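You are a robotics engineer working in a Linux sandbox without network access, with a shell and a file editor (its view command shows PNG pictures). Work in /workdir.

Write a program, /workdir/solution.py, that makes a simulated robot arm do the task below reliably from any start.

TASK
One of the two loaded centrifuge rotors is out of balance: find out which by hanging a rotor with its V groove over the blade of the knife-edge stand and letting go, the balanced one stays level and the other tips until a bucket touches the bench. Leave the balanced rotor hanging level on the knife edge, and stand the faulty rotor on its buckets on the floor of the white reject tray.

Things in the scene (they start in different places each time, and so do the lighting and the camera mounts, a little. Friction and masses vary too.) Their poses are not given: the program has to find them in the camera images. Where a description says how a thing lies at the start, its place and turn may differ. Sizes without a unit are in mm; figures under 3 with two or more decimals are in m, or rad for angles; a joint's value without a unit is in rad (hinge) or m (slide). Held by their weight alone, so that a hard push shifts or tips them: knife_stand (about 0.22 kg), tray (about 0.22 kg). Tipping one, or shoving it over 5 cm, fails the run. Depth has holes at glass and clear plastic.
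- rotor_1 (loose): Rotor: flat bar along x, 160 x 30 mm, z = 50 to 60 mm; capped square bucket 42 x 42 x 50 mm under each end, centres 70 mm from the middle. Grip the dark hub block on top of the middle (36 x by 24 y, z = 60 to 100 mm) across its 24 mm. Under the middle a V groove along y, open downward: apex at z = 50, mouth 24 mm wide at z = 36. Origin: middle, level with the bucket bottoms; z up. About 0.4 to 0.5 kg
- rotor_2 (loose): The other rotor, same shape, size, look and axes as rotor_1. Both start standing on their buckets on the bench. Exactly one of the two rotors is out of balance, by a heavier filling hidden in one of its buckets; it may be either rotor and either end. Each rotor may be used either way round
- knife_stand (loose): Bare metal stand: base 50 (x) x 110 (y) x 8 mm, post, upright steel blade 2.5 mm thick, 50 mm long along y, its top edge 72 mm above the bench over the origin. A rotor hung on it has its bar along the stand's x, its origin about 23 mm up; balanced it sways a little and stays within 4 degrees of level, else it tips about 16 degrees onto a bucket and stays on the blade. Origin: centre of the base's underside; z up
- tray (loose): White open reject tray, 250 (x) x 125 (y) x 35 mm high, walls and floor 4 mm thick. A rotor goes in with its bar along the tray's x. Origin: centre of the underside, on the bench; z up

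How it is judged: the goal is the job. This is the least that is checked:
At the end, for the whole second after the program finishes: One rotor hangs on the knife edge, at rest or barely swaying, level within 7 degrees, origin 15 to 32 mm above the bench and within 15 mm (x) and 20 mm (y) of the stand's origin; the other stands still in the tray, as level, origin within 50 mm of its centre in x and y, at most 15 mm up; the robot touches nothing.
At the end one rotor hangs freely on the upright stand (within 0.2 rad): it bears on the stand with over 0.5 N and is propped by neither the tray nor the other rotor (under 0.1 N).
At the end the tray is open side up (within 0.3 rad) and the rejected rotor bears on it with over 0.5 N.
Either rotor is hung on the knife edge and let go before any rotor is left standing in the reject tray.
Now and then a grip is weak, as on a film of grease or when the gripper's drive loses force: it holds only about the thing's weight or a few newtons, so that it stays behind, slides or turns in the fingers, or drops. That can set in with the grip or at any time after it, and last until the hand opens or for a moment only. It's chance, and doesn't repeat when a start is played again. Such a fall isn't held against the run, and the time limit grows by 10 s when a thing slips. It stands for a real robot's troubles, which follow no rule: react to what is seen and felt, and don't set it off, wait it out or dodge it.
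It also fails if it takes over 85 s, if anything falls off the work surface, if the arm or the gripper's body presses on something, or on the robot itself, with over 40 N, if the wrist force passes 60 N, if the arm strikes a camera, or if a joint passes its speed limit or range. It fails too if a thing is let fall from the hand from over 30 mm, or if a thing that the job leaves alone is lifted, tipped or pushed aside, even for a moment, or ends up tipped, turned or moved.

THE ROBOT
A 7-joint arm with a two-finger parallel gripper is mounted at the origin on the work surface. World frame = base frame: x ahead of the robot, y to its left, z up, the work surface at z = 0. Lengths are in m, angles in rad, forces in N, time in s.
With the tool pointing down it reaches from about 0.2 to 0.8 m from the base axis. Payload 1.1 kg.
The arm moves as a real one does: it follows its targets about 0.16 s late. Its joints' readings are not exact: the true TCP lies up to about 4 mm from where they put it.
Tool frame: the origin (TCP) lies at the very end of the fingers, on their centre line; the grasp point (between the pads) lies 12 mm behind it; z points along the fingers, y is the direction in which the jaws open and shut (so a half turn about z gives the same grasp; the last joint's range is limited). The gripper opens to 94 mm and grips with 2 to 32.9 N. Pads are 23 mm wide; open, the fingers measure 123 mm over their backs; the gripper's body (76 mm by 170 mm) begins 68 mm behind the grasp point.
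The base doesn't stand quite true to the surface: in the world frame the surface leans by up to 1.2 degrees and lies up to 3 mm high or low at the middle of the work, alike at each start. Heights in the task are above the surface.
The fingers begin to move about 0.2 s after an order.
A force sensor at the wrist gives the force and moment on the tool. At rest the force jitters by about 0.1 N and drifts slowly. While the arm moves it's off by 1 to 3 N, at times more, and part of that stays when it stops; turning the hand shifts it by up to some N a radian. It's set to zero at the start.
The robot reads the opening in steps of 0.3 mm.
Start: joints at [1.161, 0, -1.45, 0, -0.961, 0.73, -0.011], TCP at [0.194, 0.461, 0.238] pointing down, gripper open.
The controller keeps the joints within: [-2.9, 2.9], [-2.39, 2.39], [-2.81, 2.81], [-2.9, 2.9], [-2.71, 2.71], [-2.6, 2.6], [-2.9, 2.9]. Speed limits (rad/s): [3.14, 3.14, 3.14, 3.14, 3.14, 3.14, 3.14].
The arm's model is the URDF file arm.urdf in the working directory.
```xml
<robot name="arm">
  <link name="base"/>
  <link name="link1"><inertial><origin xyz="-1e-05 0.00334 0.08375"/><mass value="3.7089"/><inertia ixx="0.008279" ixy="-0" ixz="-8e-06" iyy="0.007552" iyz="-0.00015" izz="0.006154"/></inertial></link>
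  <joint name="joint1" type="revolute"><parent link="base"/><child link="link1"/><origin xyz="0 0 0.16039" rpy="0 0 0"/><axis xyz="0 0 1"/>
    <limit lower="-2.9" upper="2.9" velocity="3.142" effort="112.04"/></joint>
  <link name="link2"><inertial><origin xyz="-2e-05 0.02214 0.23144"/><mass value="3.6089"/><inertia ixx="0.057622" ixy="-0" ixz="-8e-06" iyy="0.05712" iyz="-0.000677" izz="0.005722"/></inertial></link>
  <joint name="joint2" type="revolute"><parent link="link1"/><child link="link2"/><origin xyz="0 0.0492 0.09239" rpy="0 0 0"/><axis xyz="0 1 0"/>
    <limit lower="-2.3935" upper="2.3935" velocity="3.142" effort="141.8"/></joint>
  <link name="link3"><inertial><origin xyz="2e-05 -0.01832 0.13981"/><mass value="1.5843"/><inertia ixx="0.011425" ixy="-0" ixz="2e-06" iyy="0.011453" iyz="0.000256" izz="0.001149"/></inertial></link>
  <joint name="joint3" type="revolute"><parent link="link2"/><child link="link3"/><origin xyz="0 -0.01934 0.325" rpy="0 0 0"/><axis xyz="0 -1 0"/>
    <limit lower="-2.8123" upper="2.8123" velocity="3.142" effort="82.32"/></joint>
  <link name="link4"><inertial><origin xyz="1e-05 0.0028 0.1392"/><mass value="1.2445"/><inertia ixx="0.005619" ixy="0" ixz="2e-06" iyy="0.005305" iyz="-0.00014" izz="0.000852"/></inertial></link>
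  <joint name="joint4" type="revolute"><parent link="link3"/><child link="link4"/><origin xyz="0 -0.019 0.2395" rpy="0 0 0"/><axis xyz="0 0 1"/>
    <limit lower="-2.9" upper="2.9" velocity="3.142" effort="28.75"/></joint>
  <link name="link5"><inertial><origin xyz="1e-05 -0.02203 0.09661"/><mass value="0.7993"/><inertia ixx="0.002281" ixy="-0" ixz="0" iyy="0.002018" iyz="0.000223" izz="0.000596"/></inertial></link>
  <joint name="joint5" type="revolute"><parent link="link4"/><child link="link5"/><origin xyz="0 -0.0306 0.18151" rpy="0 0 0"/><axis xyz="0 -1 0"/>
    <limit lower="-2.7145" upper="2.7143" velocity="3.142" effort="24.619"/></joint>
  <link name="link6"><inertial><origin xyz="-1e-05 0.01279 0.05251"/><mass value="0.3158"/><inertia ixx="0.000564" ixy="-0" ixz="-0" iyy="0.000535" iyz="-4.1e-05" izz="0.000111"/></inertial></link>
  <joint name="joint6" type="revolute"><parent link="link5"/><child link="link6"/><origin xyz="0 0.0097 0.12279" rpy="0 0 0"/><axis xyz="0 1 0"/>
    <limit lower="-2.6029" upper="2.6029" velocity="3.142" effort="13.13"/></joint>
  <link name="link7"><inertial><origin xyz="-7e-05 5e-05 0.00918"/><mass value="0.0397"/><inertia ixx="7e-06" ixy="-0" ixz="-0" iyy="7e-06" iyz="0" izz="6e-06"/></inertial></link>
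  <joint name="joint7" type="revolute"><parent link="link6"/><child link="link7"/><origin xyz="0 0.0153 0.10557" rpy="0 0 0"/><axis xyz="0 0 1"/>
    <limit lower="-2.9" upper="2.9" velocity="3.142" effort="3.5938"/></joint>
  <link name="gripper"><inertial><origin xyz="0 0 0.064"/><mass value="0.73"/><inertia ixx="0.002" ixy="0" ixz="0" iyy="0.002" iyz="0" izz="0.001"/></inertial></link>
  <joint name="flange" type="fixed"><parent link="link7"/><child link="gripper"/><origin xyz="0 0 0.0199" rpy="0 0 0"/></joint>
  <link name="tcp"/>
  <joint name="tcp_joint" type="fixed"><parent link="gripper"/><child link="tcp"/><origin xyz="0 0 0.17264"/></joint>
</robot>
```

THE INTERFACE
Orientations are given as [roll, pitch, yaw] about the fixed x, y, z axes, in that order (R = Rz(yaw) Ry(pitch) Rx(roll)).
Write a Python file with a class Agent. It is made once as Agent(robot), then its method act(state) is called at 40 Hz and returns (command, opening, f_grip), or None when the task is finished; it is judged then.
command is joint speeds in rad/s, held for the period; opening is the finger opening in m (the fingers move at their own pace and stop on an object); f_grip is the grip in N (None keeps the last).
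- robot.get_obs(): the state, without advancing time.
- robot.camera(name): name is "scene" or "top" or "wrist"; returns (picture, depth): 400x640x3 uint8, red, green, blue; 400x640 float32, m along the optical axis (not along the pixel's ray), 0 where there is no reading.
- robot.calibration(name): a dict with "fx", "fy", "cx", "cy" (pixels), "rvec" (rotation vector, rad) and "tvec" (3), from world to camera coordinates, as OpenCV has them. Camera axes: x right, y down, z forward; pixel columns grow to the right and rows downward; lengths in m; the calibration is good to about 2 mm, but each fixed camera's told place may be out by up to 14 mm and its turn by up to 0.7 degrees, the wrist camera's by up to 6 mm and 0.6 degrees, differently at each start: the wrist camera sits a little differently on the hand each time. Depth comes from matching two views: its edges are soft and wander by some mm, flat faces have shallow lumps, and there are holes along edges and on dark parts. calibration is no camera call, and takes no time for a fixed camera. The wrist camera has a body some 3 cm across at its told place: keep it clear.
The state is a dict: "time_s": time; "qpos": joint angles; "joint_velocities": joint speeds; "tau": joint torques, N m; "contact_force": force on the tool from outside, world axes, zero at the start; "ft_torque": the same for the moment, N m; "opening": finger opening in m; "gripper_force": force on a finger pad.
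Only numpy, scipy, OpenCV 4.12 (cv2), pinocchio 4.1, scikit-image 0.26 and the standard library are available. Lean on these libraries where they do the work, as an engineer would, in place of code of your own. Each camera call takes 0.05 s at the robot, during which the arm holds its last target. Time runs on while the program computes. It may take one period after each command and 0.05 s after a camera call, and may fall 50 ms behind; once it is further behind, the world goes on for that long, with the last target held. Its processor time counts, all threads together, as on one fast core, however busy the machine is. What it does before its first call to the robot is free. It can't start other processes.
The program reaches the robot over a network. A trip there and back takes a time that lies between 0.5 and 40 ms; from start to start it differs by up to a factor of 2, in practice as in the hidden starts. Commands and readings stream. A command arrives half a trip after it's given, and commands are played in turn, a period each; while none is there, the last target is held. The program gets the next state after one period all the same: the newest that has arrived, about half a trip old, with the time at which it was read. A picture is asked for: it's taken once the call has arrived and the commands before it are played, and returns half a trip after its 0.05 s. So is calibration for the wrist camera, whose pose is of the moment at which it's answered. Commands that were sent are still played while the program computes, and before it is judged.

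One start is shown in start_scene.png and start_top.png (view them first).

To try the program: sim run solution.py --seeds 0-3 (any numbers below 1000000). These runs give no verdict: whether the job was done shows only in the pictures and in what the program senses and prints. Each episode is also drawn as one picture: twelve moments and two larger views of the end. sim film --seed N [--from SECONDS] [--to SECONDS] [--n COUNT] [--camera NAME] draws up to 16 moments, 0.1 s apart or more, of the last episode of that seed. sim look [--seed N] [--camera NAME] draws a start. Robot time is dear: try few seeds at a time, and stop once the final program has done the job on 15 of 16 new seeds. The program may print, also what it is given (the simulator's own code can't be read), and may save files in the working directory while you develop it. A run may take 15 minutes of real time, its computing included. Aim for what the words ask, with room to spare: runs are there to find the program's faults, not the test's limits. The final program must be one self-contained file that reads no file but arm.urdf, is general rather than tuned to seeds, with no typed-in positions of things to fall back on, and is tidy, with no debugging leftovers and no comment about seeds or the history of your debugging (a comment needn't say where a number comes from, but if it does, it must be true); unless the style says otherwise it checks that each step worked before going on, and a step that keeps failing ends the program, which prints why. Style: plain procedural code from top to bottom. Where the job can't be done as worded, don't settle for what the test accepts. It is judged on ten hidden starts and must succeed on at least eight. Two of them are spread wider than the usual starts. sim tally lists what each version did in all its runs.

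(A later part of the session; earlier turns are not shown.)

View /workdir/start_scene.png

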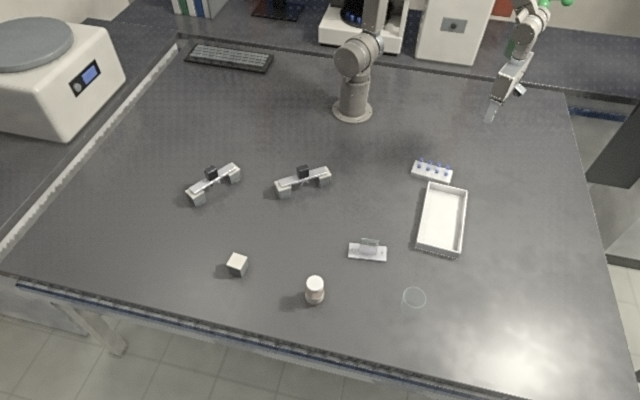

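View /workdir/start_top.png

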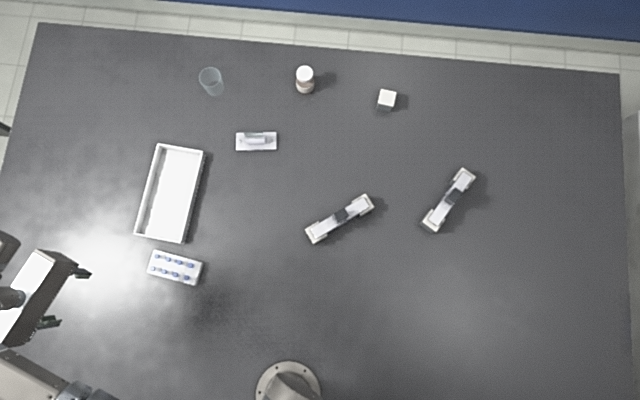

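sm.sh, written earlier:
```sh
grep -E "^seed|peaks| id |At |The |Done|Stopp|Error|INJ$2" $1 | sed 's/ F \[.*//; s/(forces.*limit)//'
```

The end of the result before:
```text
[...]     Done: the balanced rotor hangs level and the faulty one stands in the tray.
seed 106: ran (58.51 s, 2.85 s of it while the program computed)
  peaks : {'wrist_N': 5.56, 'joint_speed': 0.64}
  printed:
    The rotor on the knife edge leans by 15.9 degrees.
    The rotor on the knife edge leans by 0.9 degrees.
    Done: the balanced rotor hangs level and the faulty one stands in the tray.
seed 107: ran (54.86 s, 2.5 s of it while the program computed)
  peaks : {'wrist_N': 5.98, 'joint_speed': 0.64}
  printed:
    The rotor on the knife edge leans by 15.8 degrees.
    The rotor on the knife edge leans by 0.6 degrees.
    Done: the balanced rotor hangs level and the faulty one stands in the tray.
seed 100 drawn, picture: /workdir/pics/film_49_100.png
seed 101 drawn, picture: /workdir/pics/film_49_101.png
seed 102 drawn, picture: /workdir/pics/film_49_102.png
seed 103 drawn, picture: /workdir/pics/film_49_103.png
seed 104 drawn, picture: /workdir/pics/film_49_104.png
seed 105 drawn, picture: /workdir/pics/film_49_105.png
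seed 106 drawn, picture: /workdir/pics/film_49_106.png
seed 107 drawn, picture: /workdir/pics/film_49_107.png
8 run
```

```bash
cd /workdir; sim run solution.py --seeds 108-115 | sed 's/(forces.*limit)//' | grep -v drawn; python3 - <<'E'
import cv2,glob,numpy as np
for k,r in enumerate((range(100,108),range(108,116))):
    T=[]
    for s in r:
        im=cv2.imread(glob.glob(f'pics/film_*_{s}.png')[0])
        t=np.hstack([np.vstack([im[:225,:300],im[450:675,900:]]),im[675:1125]]);t=cv2.resize(t,None,fx=.66,fy=.66,interpolation=cv2.INTER_AREA);cv2.putText(t,str(s),(210,40),0,.8,(0,0,255),2);T.append(t)
    cv2.imwrite(f'/tmp/e{k}.png',np.vstack([np.hstack(T[i:i+2]) for i in range(0,8,2)]))
E
```

View /tmp/e0.png

View /tmp/e1.png

```text
seed 108: ran (42.22 s, 2.29 s of it while the program computed)
  peaks : {'wrist_N': 6.2, 'joint_speed': 0.64}
  printed:
    The rotor on the knife edge leans by 0.3 degrees.
    Done: the balanced rotor hangs level and the faulty one stands in the tray.
seed 109: ran (43.3 s, 2.38 s of it while the program computed)
  peaks : {'wrist_N': 5.58, 'joint_speed': 0.64}
  printed:
    The rotor on the knife edge leans by 0.7 degrees.
    Done: the balanced rotor hangs level and the faulty one stands in the tray.
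seed 110: ran (40.87 s, 2.39 s of it while the program computed)
  peaks : {'wrist_N': 5.69, 'joint_speed': 0.64}
  printed:
    The rotor on the knife edge leans by 0.6 degrees.
    Done: the balanced rotor hangs level and the faulty one stands in the tray.
seed 111: ran (39.73 s, 2.34 s of it while the program computed)
  peaks : {'wrist_N': 5.86, 'joint_speed': 0.64}
  printed:
    The rotor on the knife edge leans by 0.9 degrees.
    Done: the balanced rotor hangs level and the faulty one stands in the tray.
seed 112: ran (54.49 s, 2.41 s of it while the program computed)
  peaks : {'wrist_N': 5.98, 'joint_speed': 0.64}
  printed:
    The rotor on the knife edge leans by 15.8 degrees.
    The rotor on the knife edge leans by 0.2 degrees.
    Done: the balanced rotor hangs level and the faulty one stands in the tray.
seed 113: ran (53.57 s, 2.84 s of it while the program computed)
  peaks : {'wrist_N': 5.72, 'joint_speed': 0.64}
  printed:
    The rotor on the knife edge leans by 15.8 degrees.
    The rotor on the knife edge leans by 0.8 degrees.
    Done: the balanced rotor hangs level and the faulty one stands in the tray.
seed 114: ran (71.93 s, 3.04 s of it while the program computed)
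  peaks : {'wrist_N': 6.03, 'joint_speed': 0.64}
  printed:
    At 11.6 s the grip gave way as the rotor was lifted.
    The rotor is not in its place; picking it up again.
    The rotor on the knife edge leans by 15.9 degrees.
    At 52.2 s the grip gave way as the rotor was lifted.
    The rotor is not in its place; picking it up again.
    The rotor on the knife edge leans by 0.2 degrees.
    Done: the balanced rotor hangs level and the faulty one stands in the tray.
seed 115: ran (38.97 s, 2.24 s of it while the program computed)
  peaks : {'wrist_N': 5.68, 'joint_speed': 0.63}
  printed:
    The rotor on the knife edge leans by 0.1 degrees.
    Done: the balanced rotor hangs level and the faulty one stands in the tray.
8 run
```

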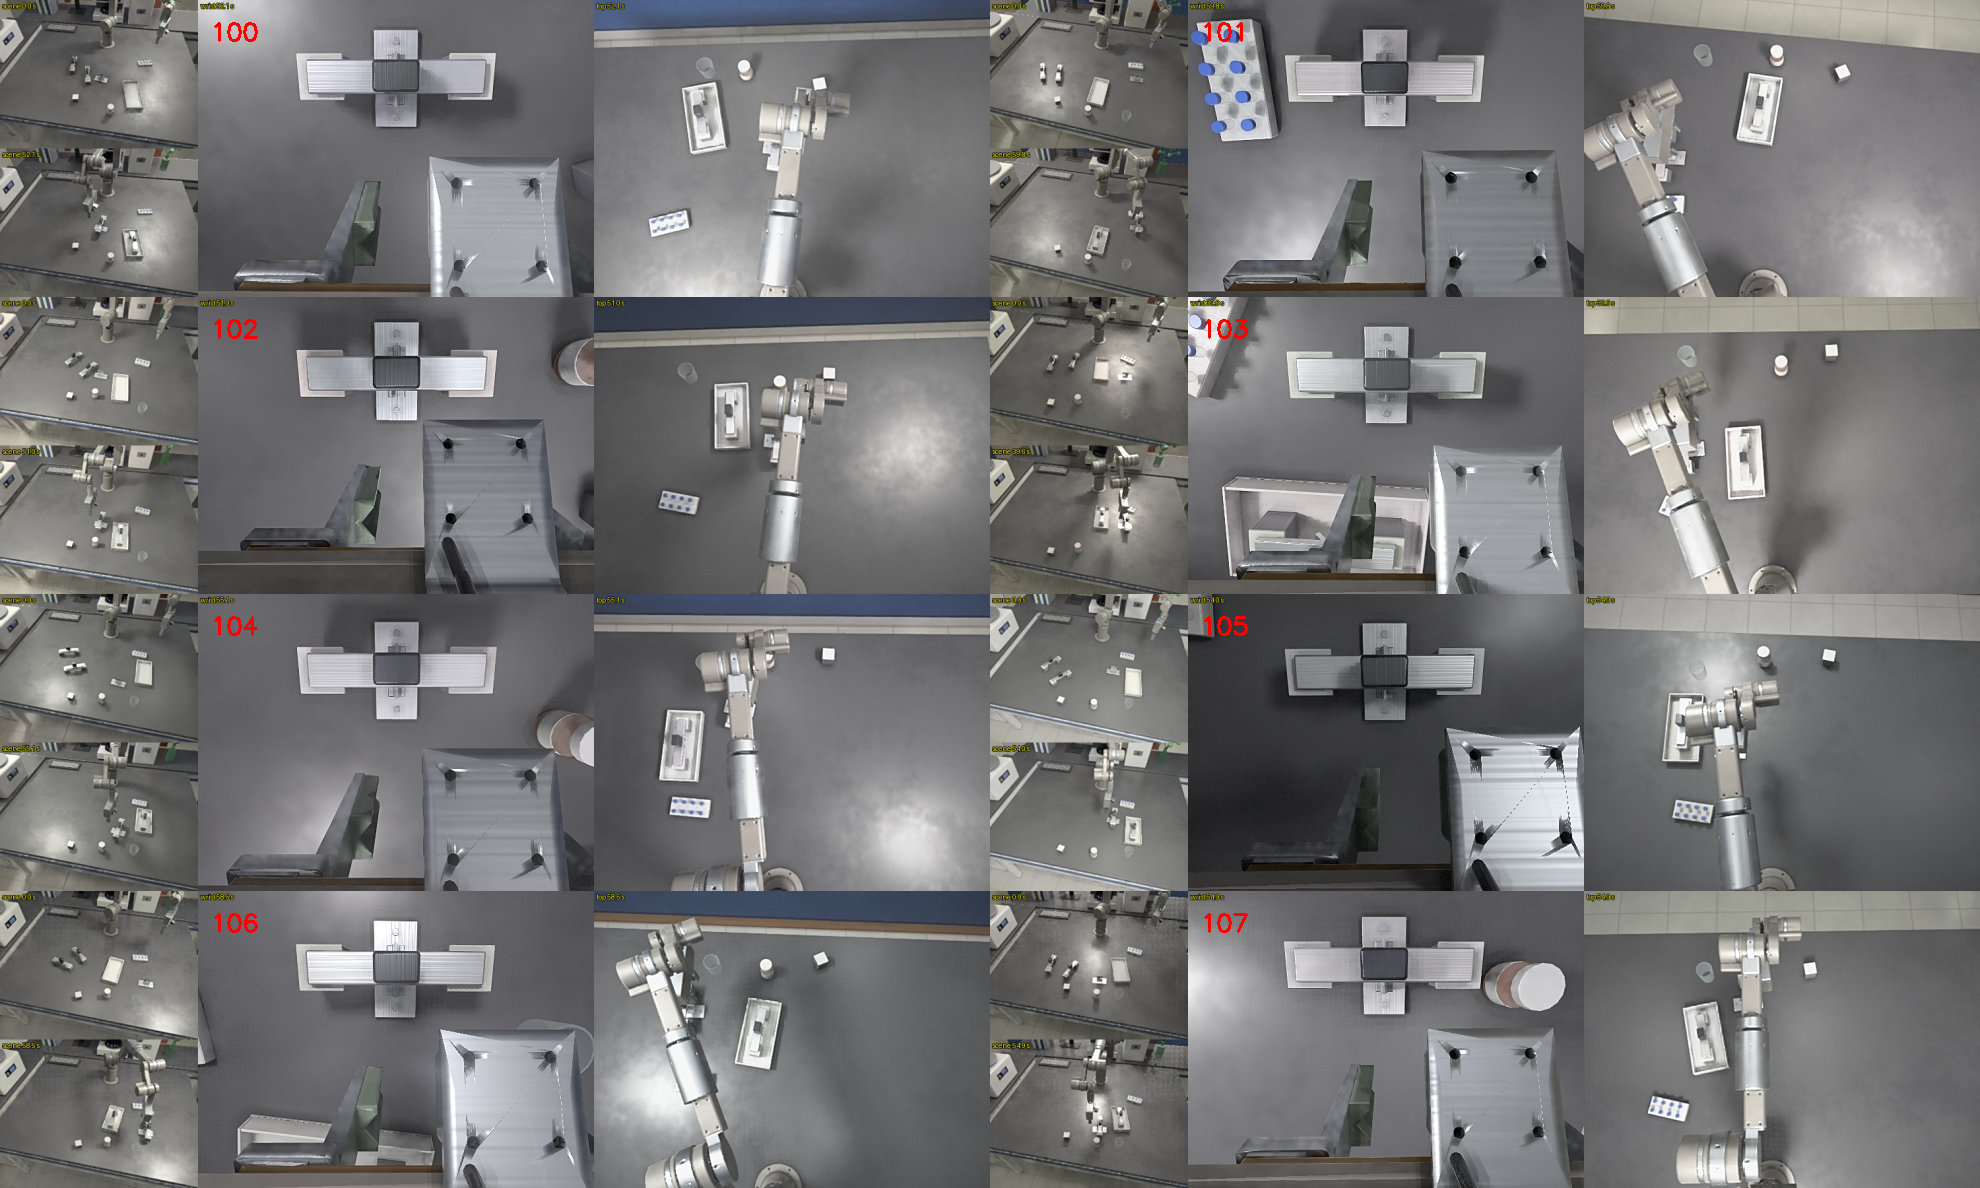

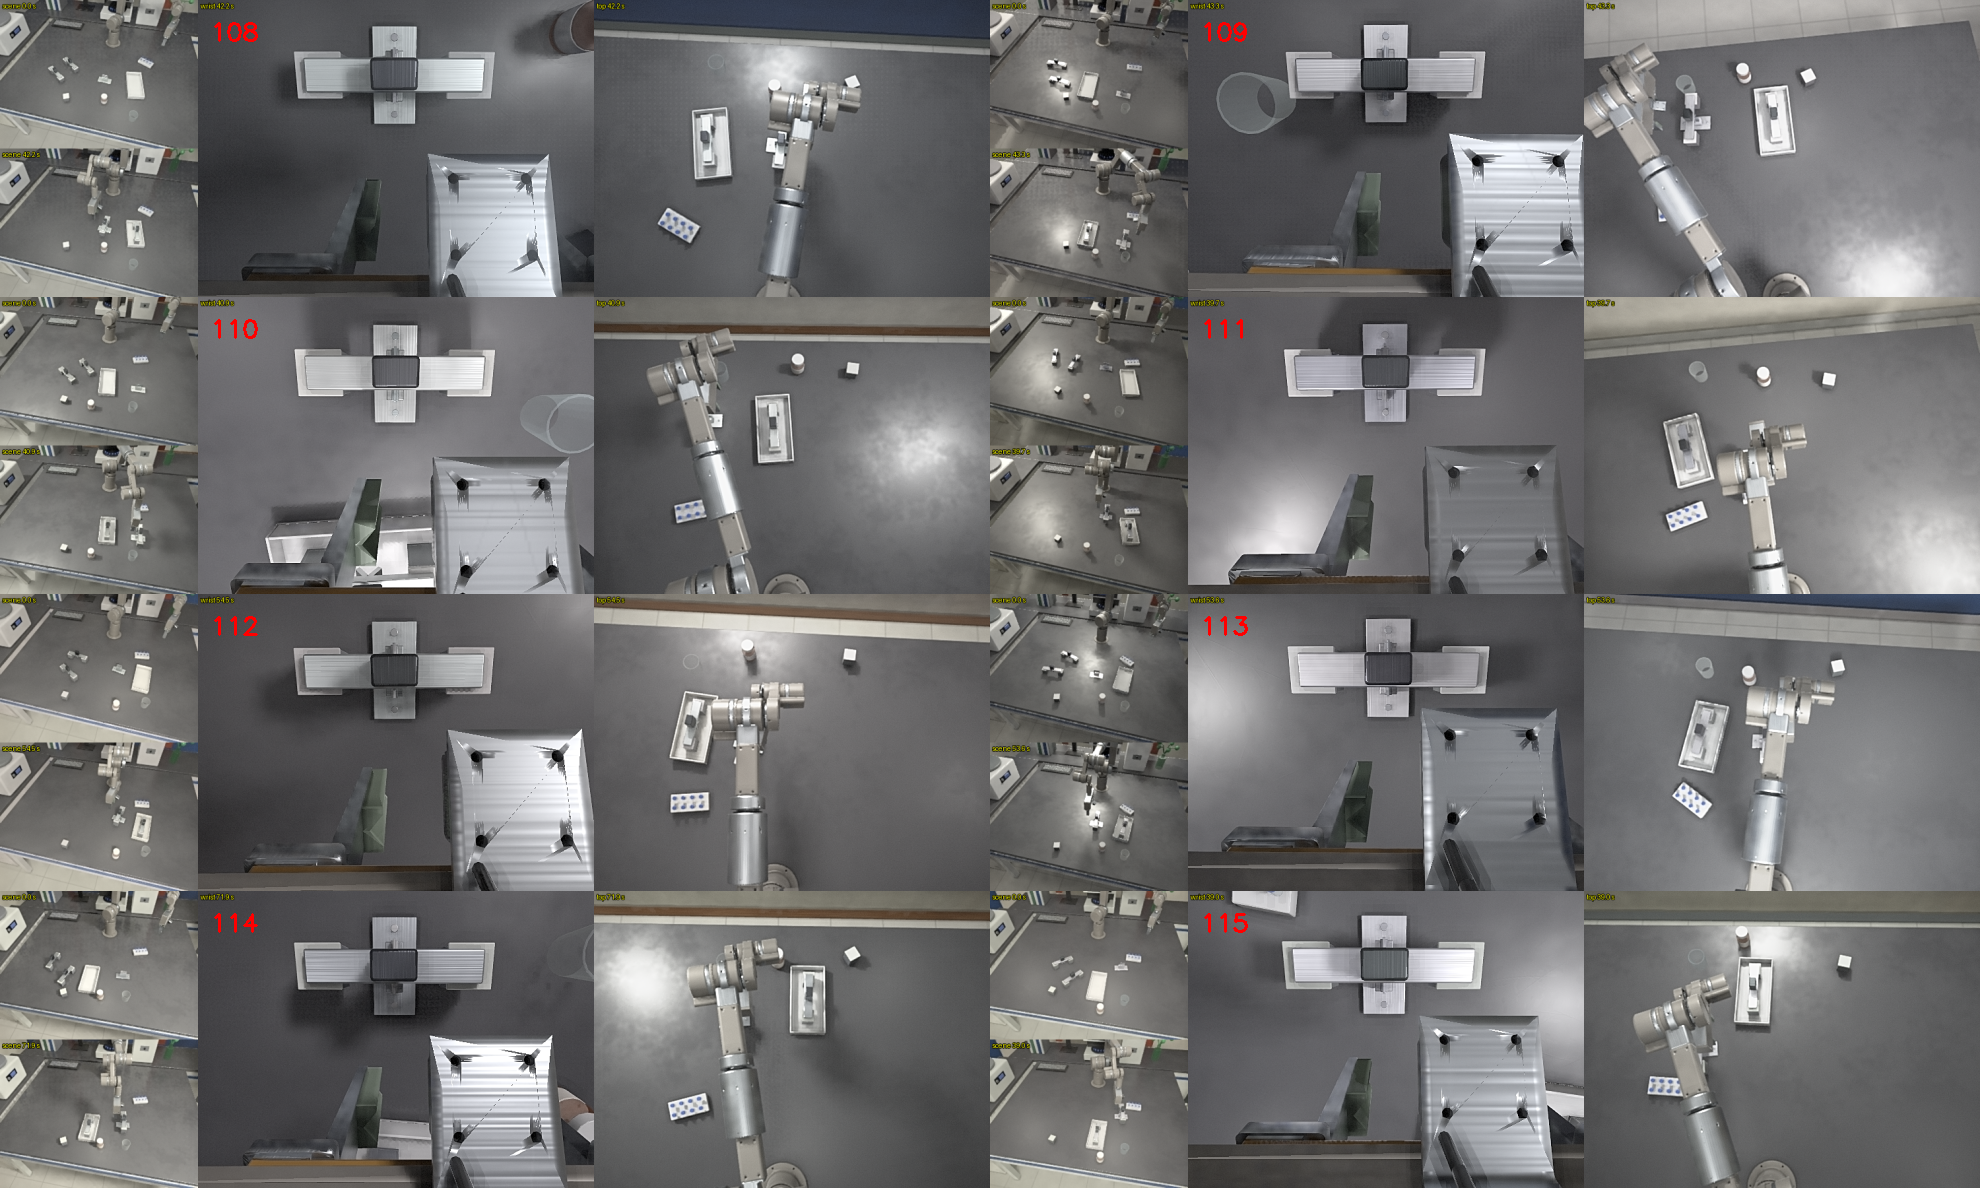

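```bash
cd /workdir; python3 - <<'E'
import cv2,glob,numpy as np,subprocess
rows=[]
for s in (107,109):
    p=subprocess.run(f'sim film --seed {s} --n 2 --camera scene',shell=True,capture_output=True,text=True).stdout.split()[-1]
    im=cv2.imread(p);print(im.shape);w=im.shape[1]//2
    a,b=im[:,:w],im[:,w:2*w];rows.append(np.hstack([a,b,cv2.convertScaleAbs(cv2.absdiff(a,b),alpha=4)]))
cv2.imwrite('/tmp/m.png',np.vstack(rows))
E
sim tally; mkdir -p /tmp/dev; mv an*.py base.py mot.py t.py probe*.py e?.py ed.py dbg*.py inj*.py sw.py fz.py off.py lg.py show.py sm.sh r?.txt d /tmp/dev; rm -rf __pycache__; ls
```

View /tmp/m.png

```text
(450, 1200, 3)
(450, 1200, 3)
version 1, probe.py: 12 runs, on seeds 1-12; peak wrist force 0 N, highest fall 0 mm, largest shift of a thing to be left alone 0 mm
version 2, probe2.py: 3 runs, on seeds 1-3; peak wrist force 3 N, highest fall 0 mm, largest shift of a thing to be left alone 0 mm
version 3, dbg.py: 3 runs, on seeds 1-3; peak wrist force 6 N, highest fall 1 mm, largest shift of a thing to be left alone 693 mm
version 4, dbg.py: 4 runs, on seeds 1-4; peak wrist force 20 N, highest fall 2 mm, largest shift of a thing to be left alone 690 mm
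version 5, dbg.py: 8 runs, on seeds 1-8; peak wrist force 6 N, highest fall 2 mm, largest shift of a thing to be left alone 692 mm
version 6, inj.py: 4 runs, on seeds 7-10; peak wrist force 7 N, highest fall 36 mm, largest shift of a thing to be left alone 681 mm
version 7, inj.py: 6 runs, on seeds 1,3,5,11-13; peak wrist force 11 N, highest fall 24 mm, largest shift of a thing to be left alone 740 mm
version 8, sw.py: 1 runs, on seeds 2; peak wrist force 6 N, highest fall 2 mm, largest shift of a thing to be left alone 616 mm
version 9, solution.py as it stands: 16 runs, on seeds 100-115; peak wrist force 6 N, highest fall 2 mm, largest shift of a thing to be left alone 854 mm
arm.urdf
pics
solution.py
start_scene.png
start_top.png
mv: cannot stat 'ed.py': No such file or directory
```

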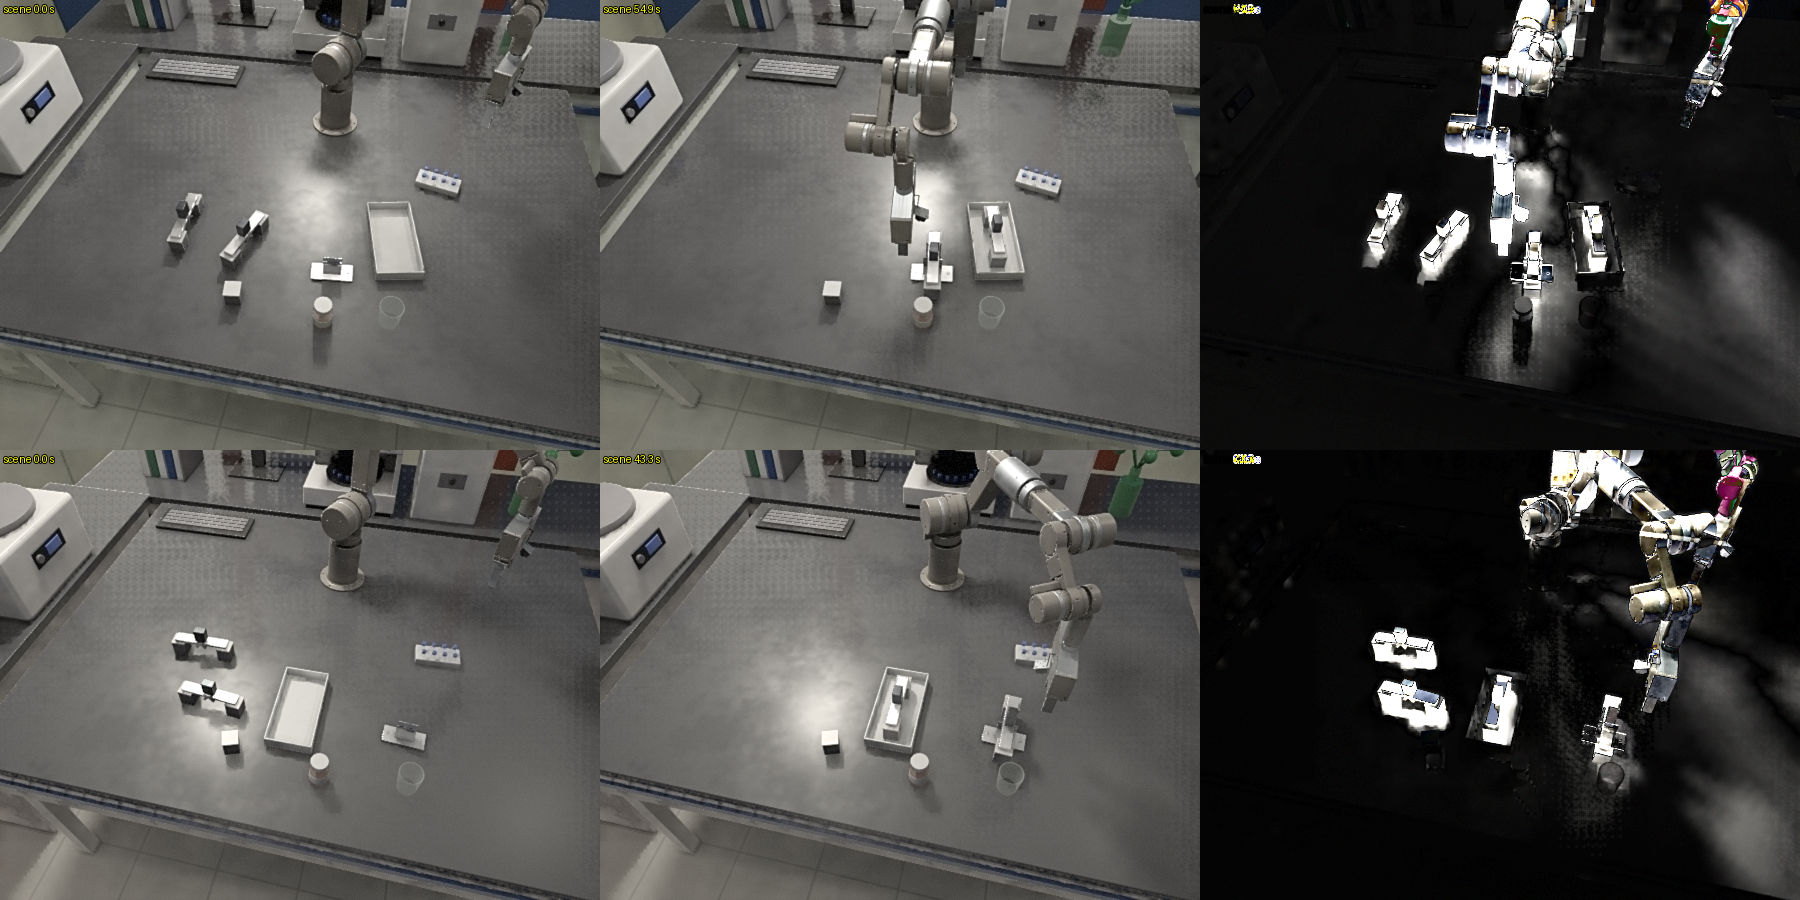

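```bash
cd /workdir; python3 - <<'E'
import cv2,numpy as np,subprocess
T=[]
for s in range(100,116):
    p=subprocess.run(f'sim film --seed {s} --n 2 --camera scene',shell=True,capture_output=True,text=True).stdout.split()[-1]
    im=cv2.imread(p,0);a,b=im[:,:600],im[:,600:]
    t=np.dstack([b,b,a])[120:400,110:530].copy();t=cv2.resize(t,None,fx=1.15,fy=1.15);cv2.putText(t,str(s),(5,25),0,.8,(0,255,255),2);T.append(t)
cv2.imwrite('/tmp/m.png',np.vstack([np.hstack(T[i:i+4]) for i in range(0,16,4)]))
E
```

View /tmp/m.png

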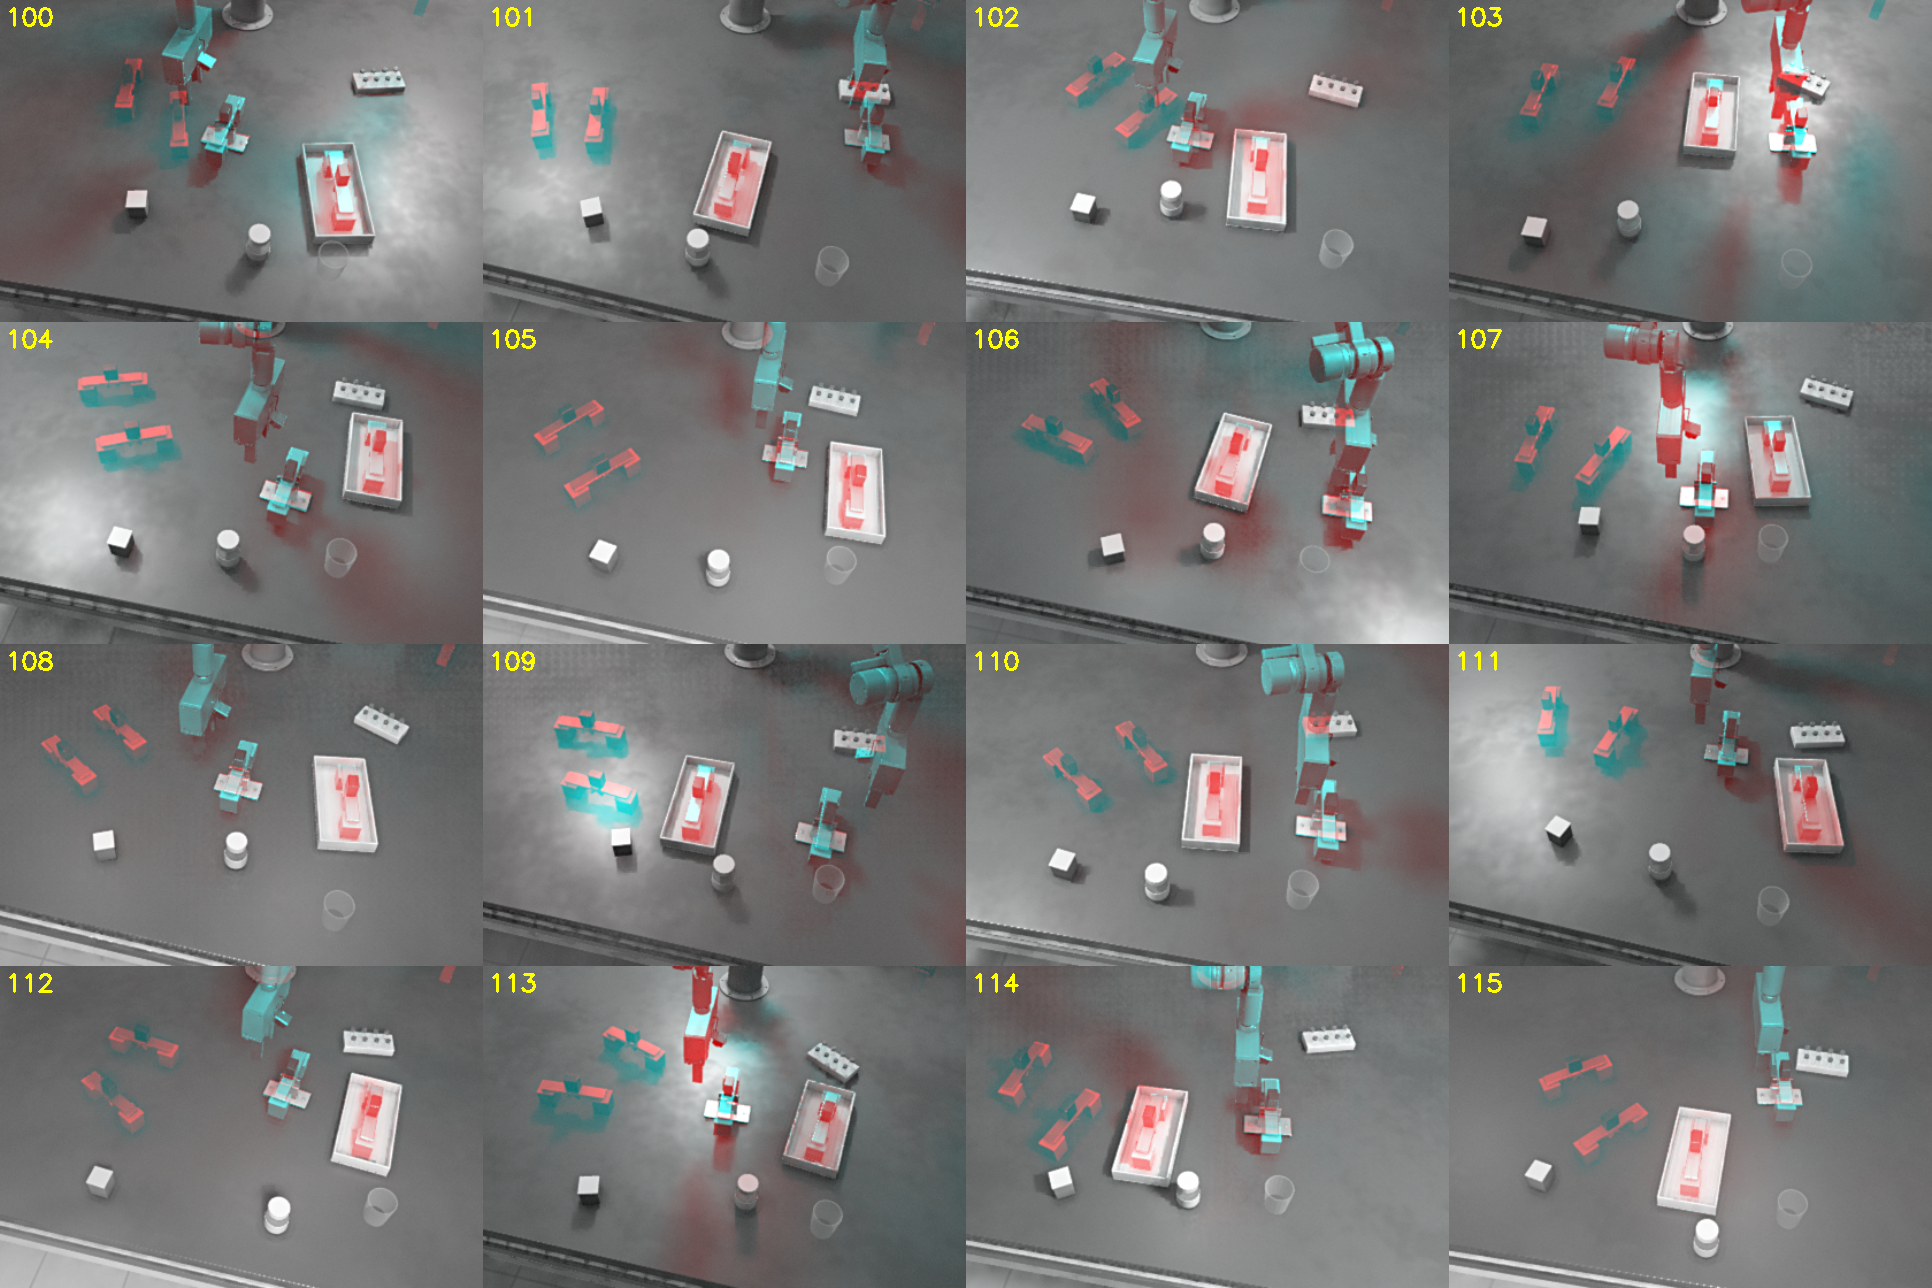

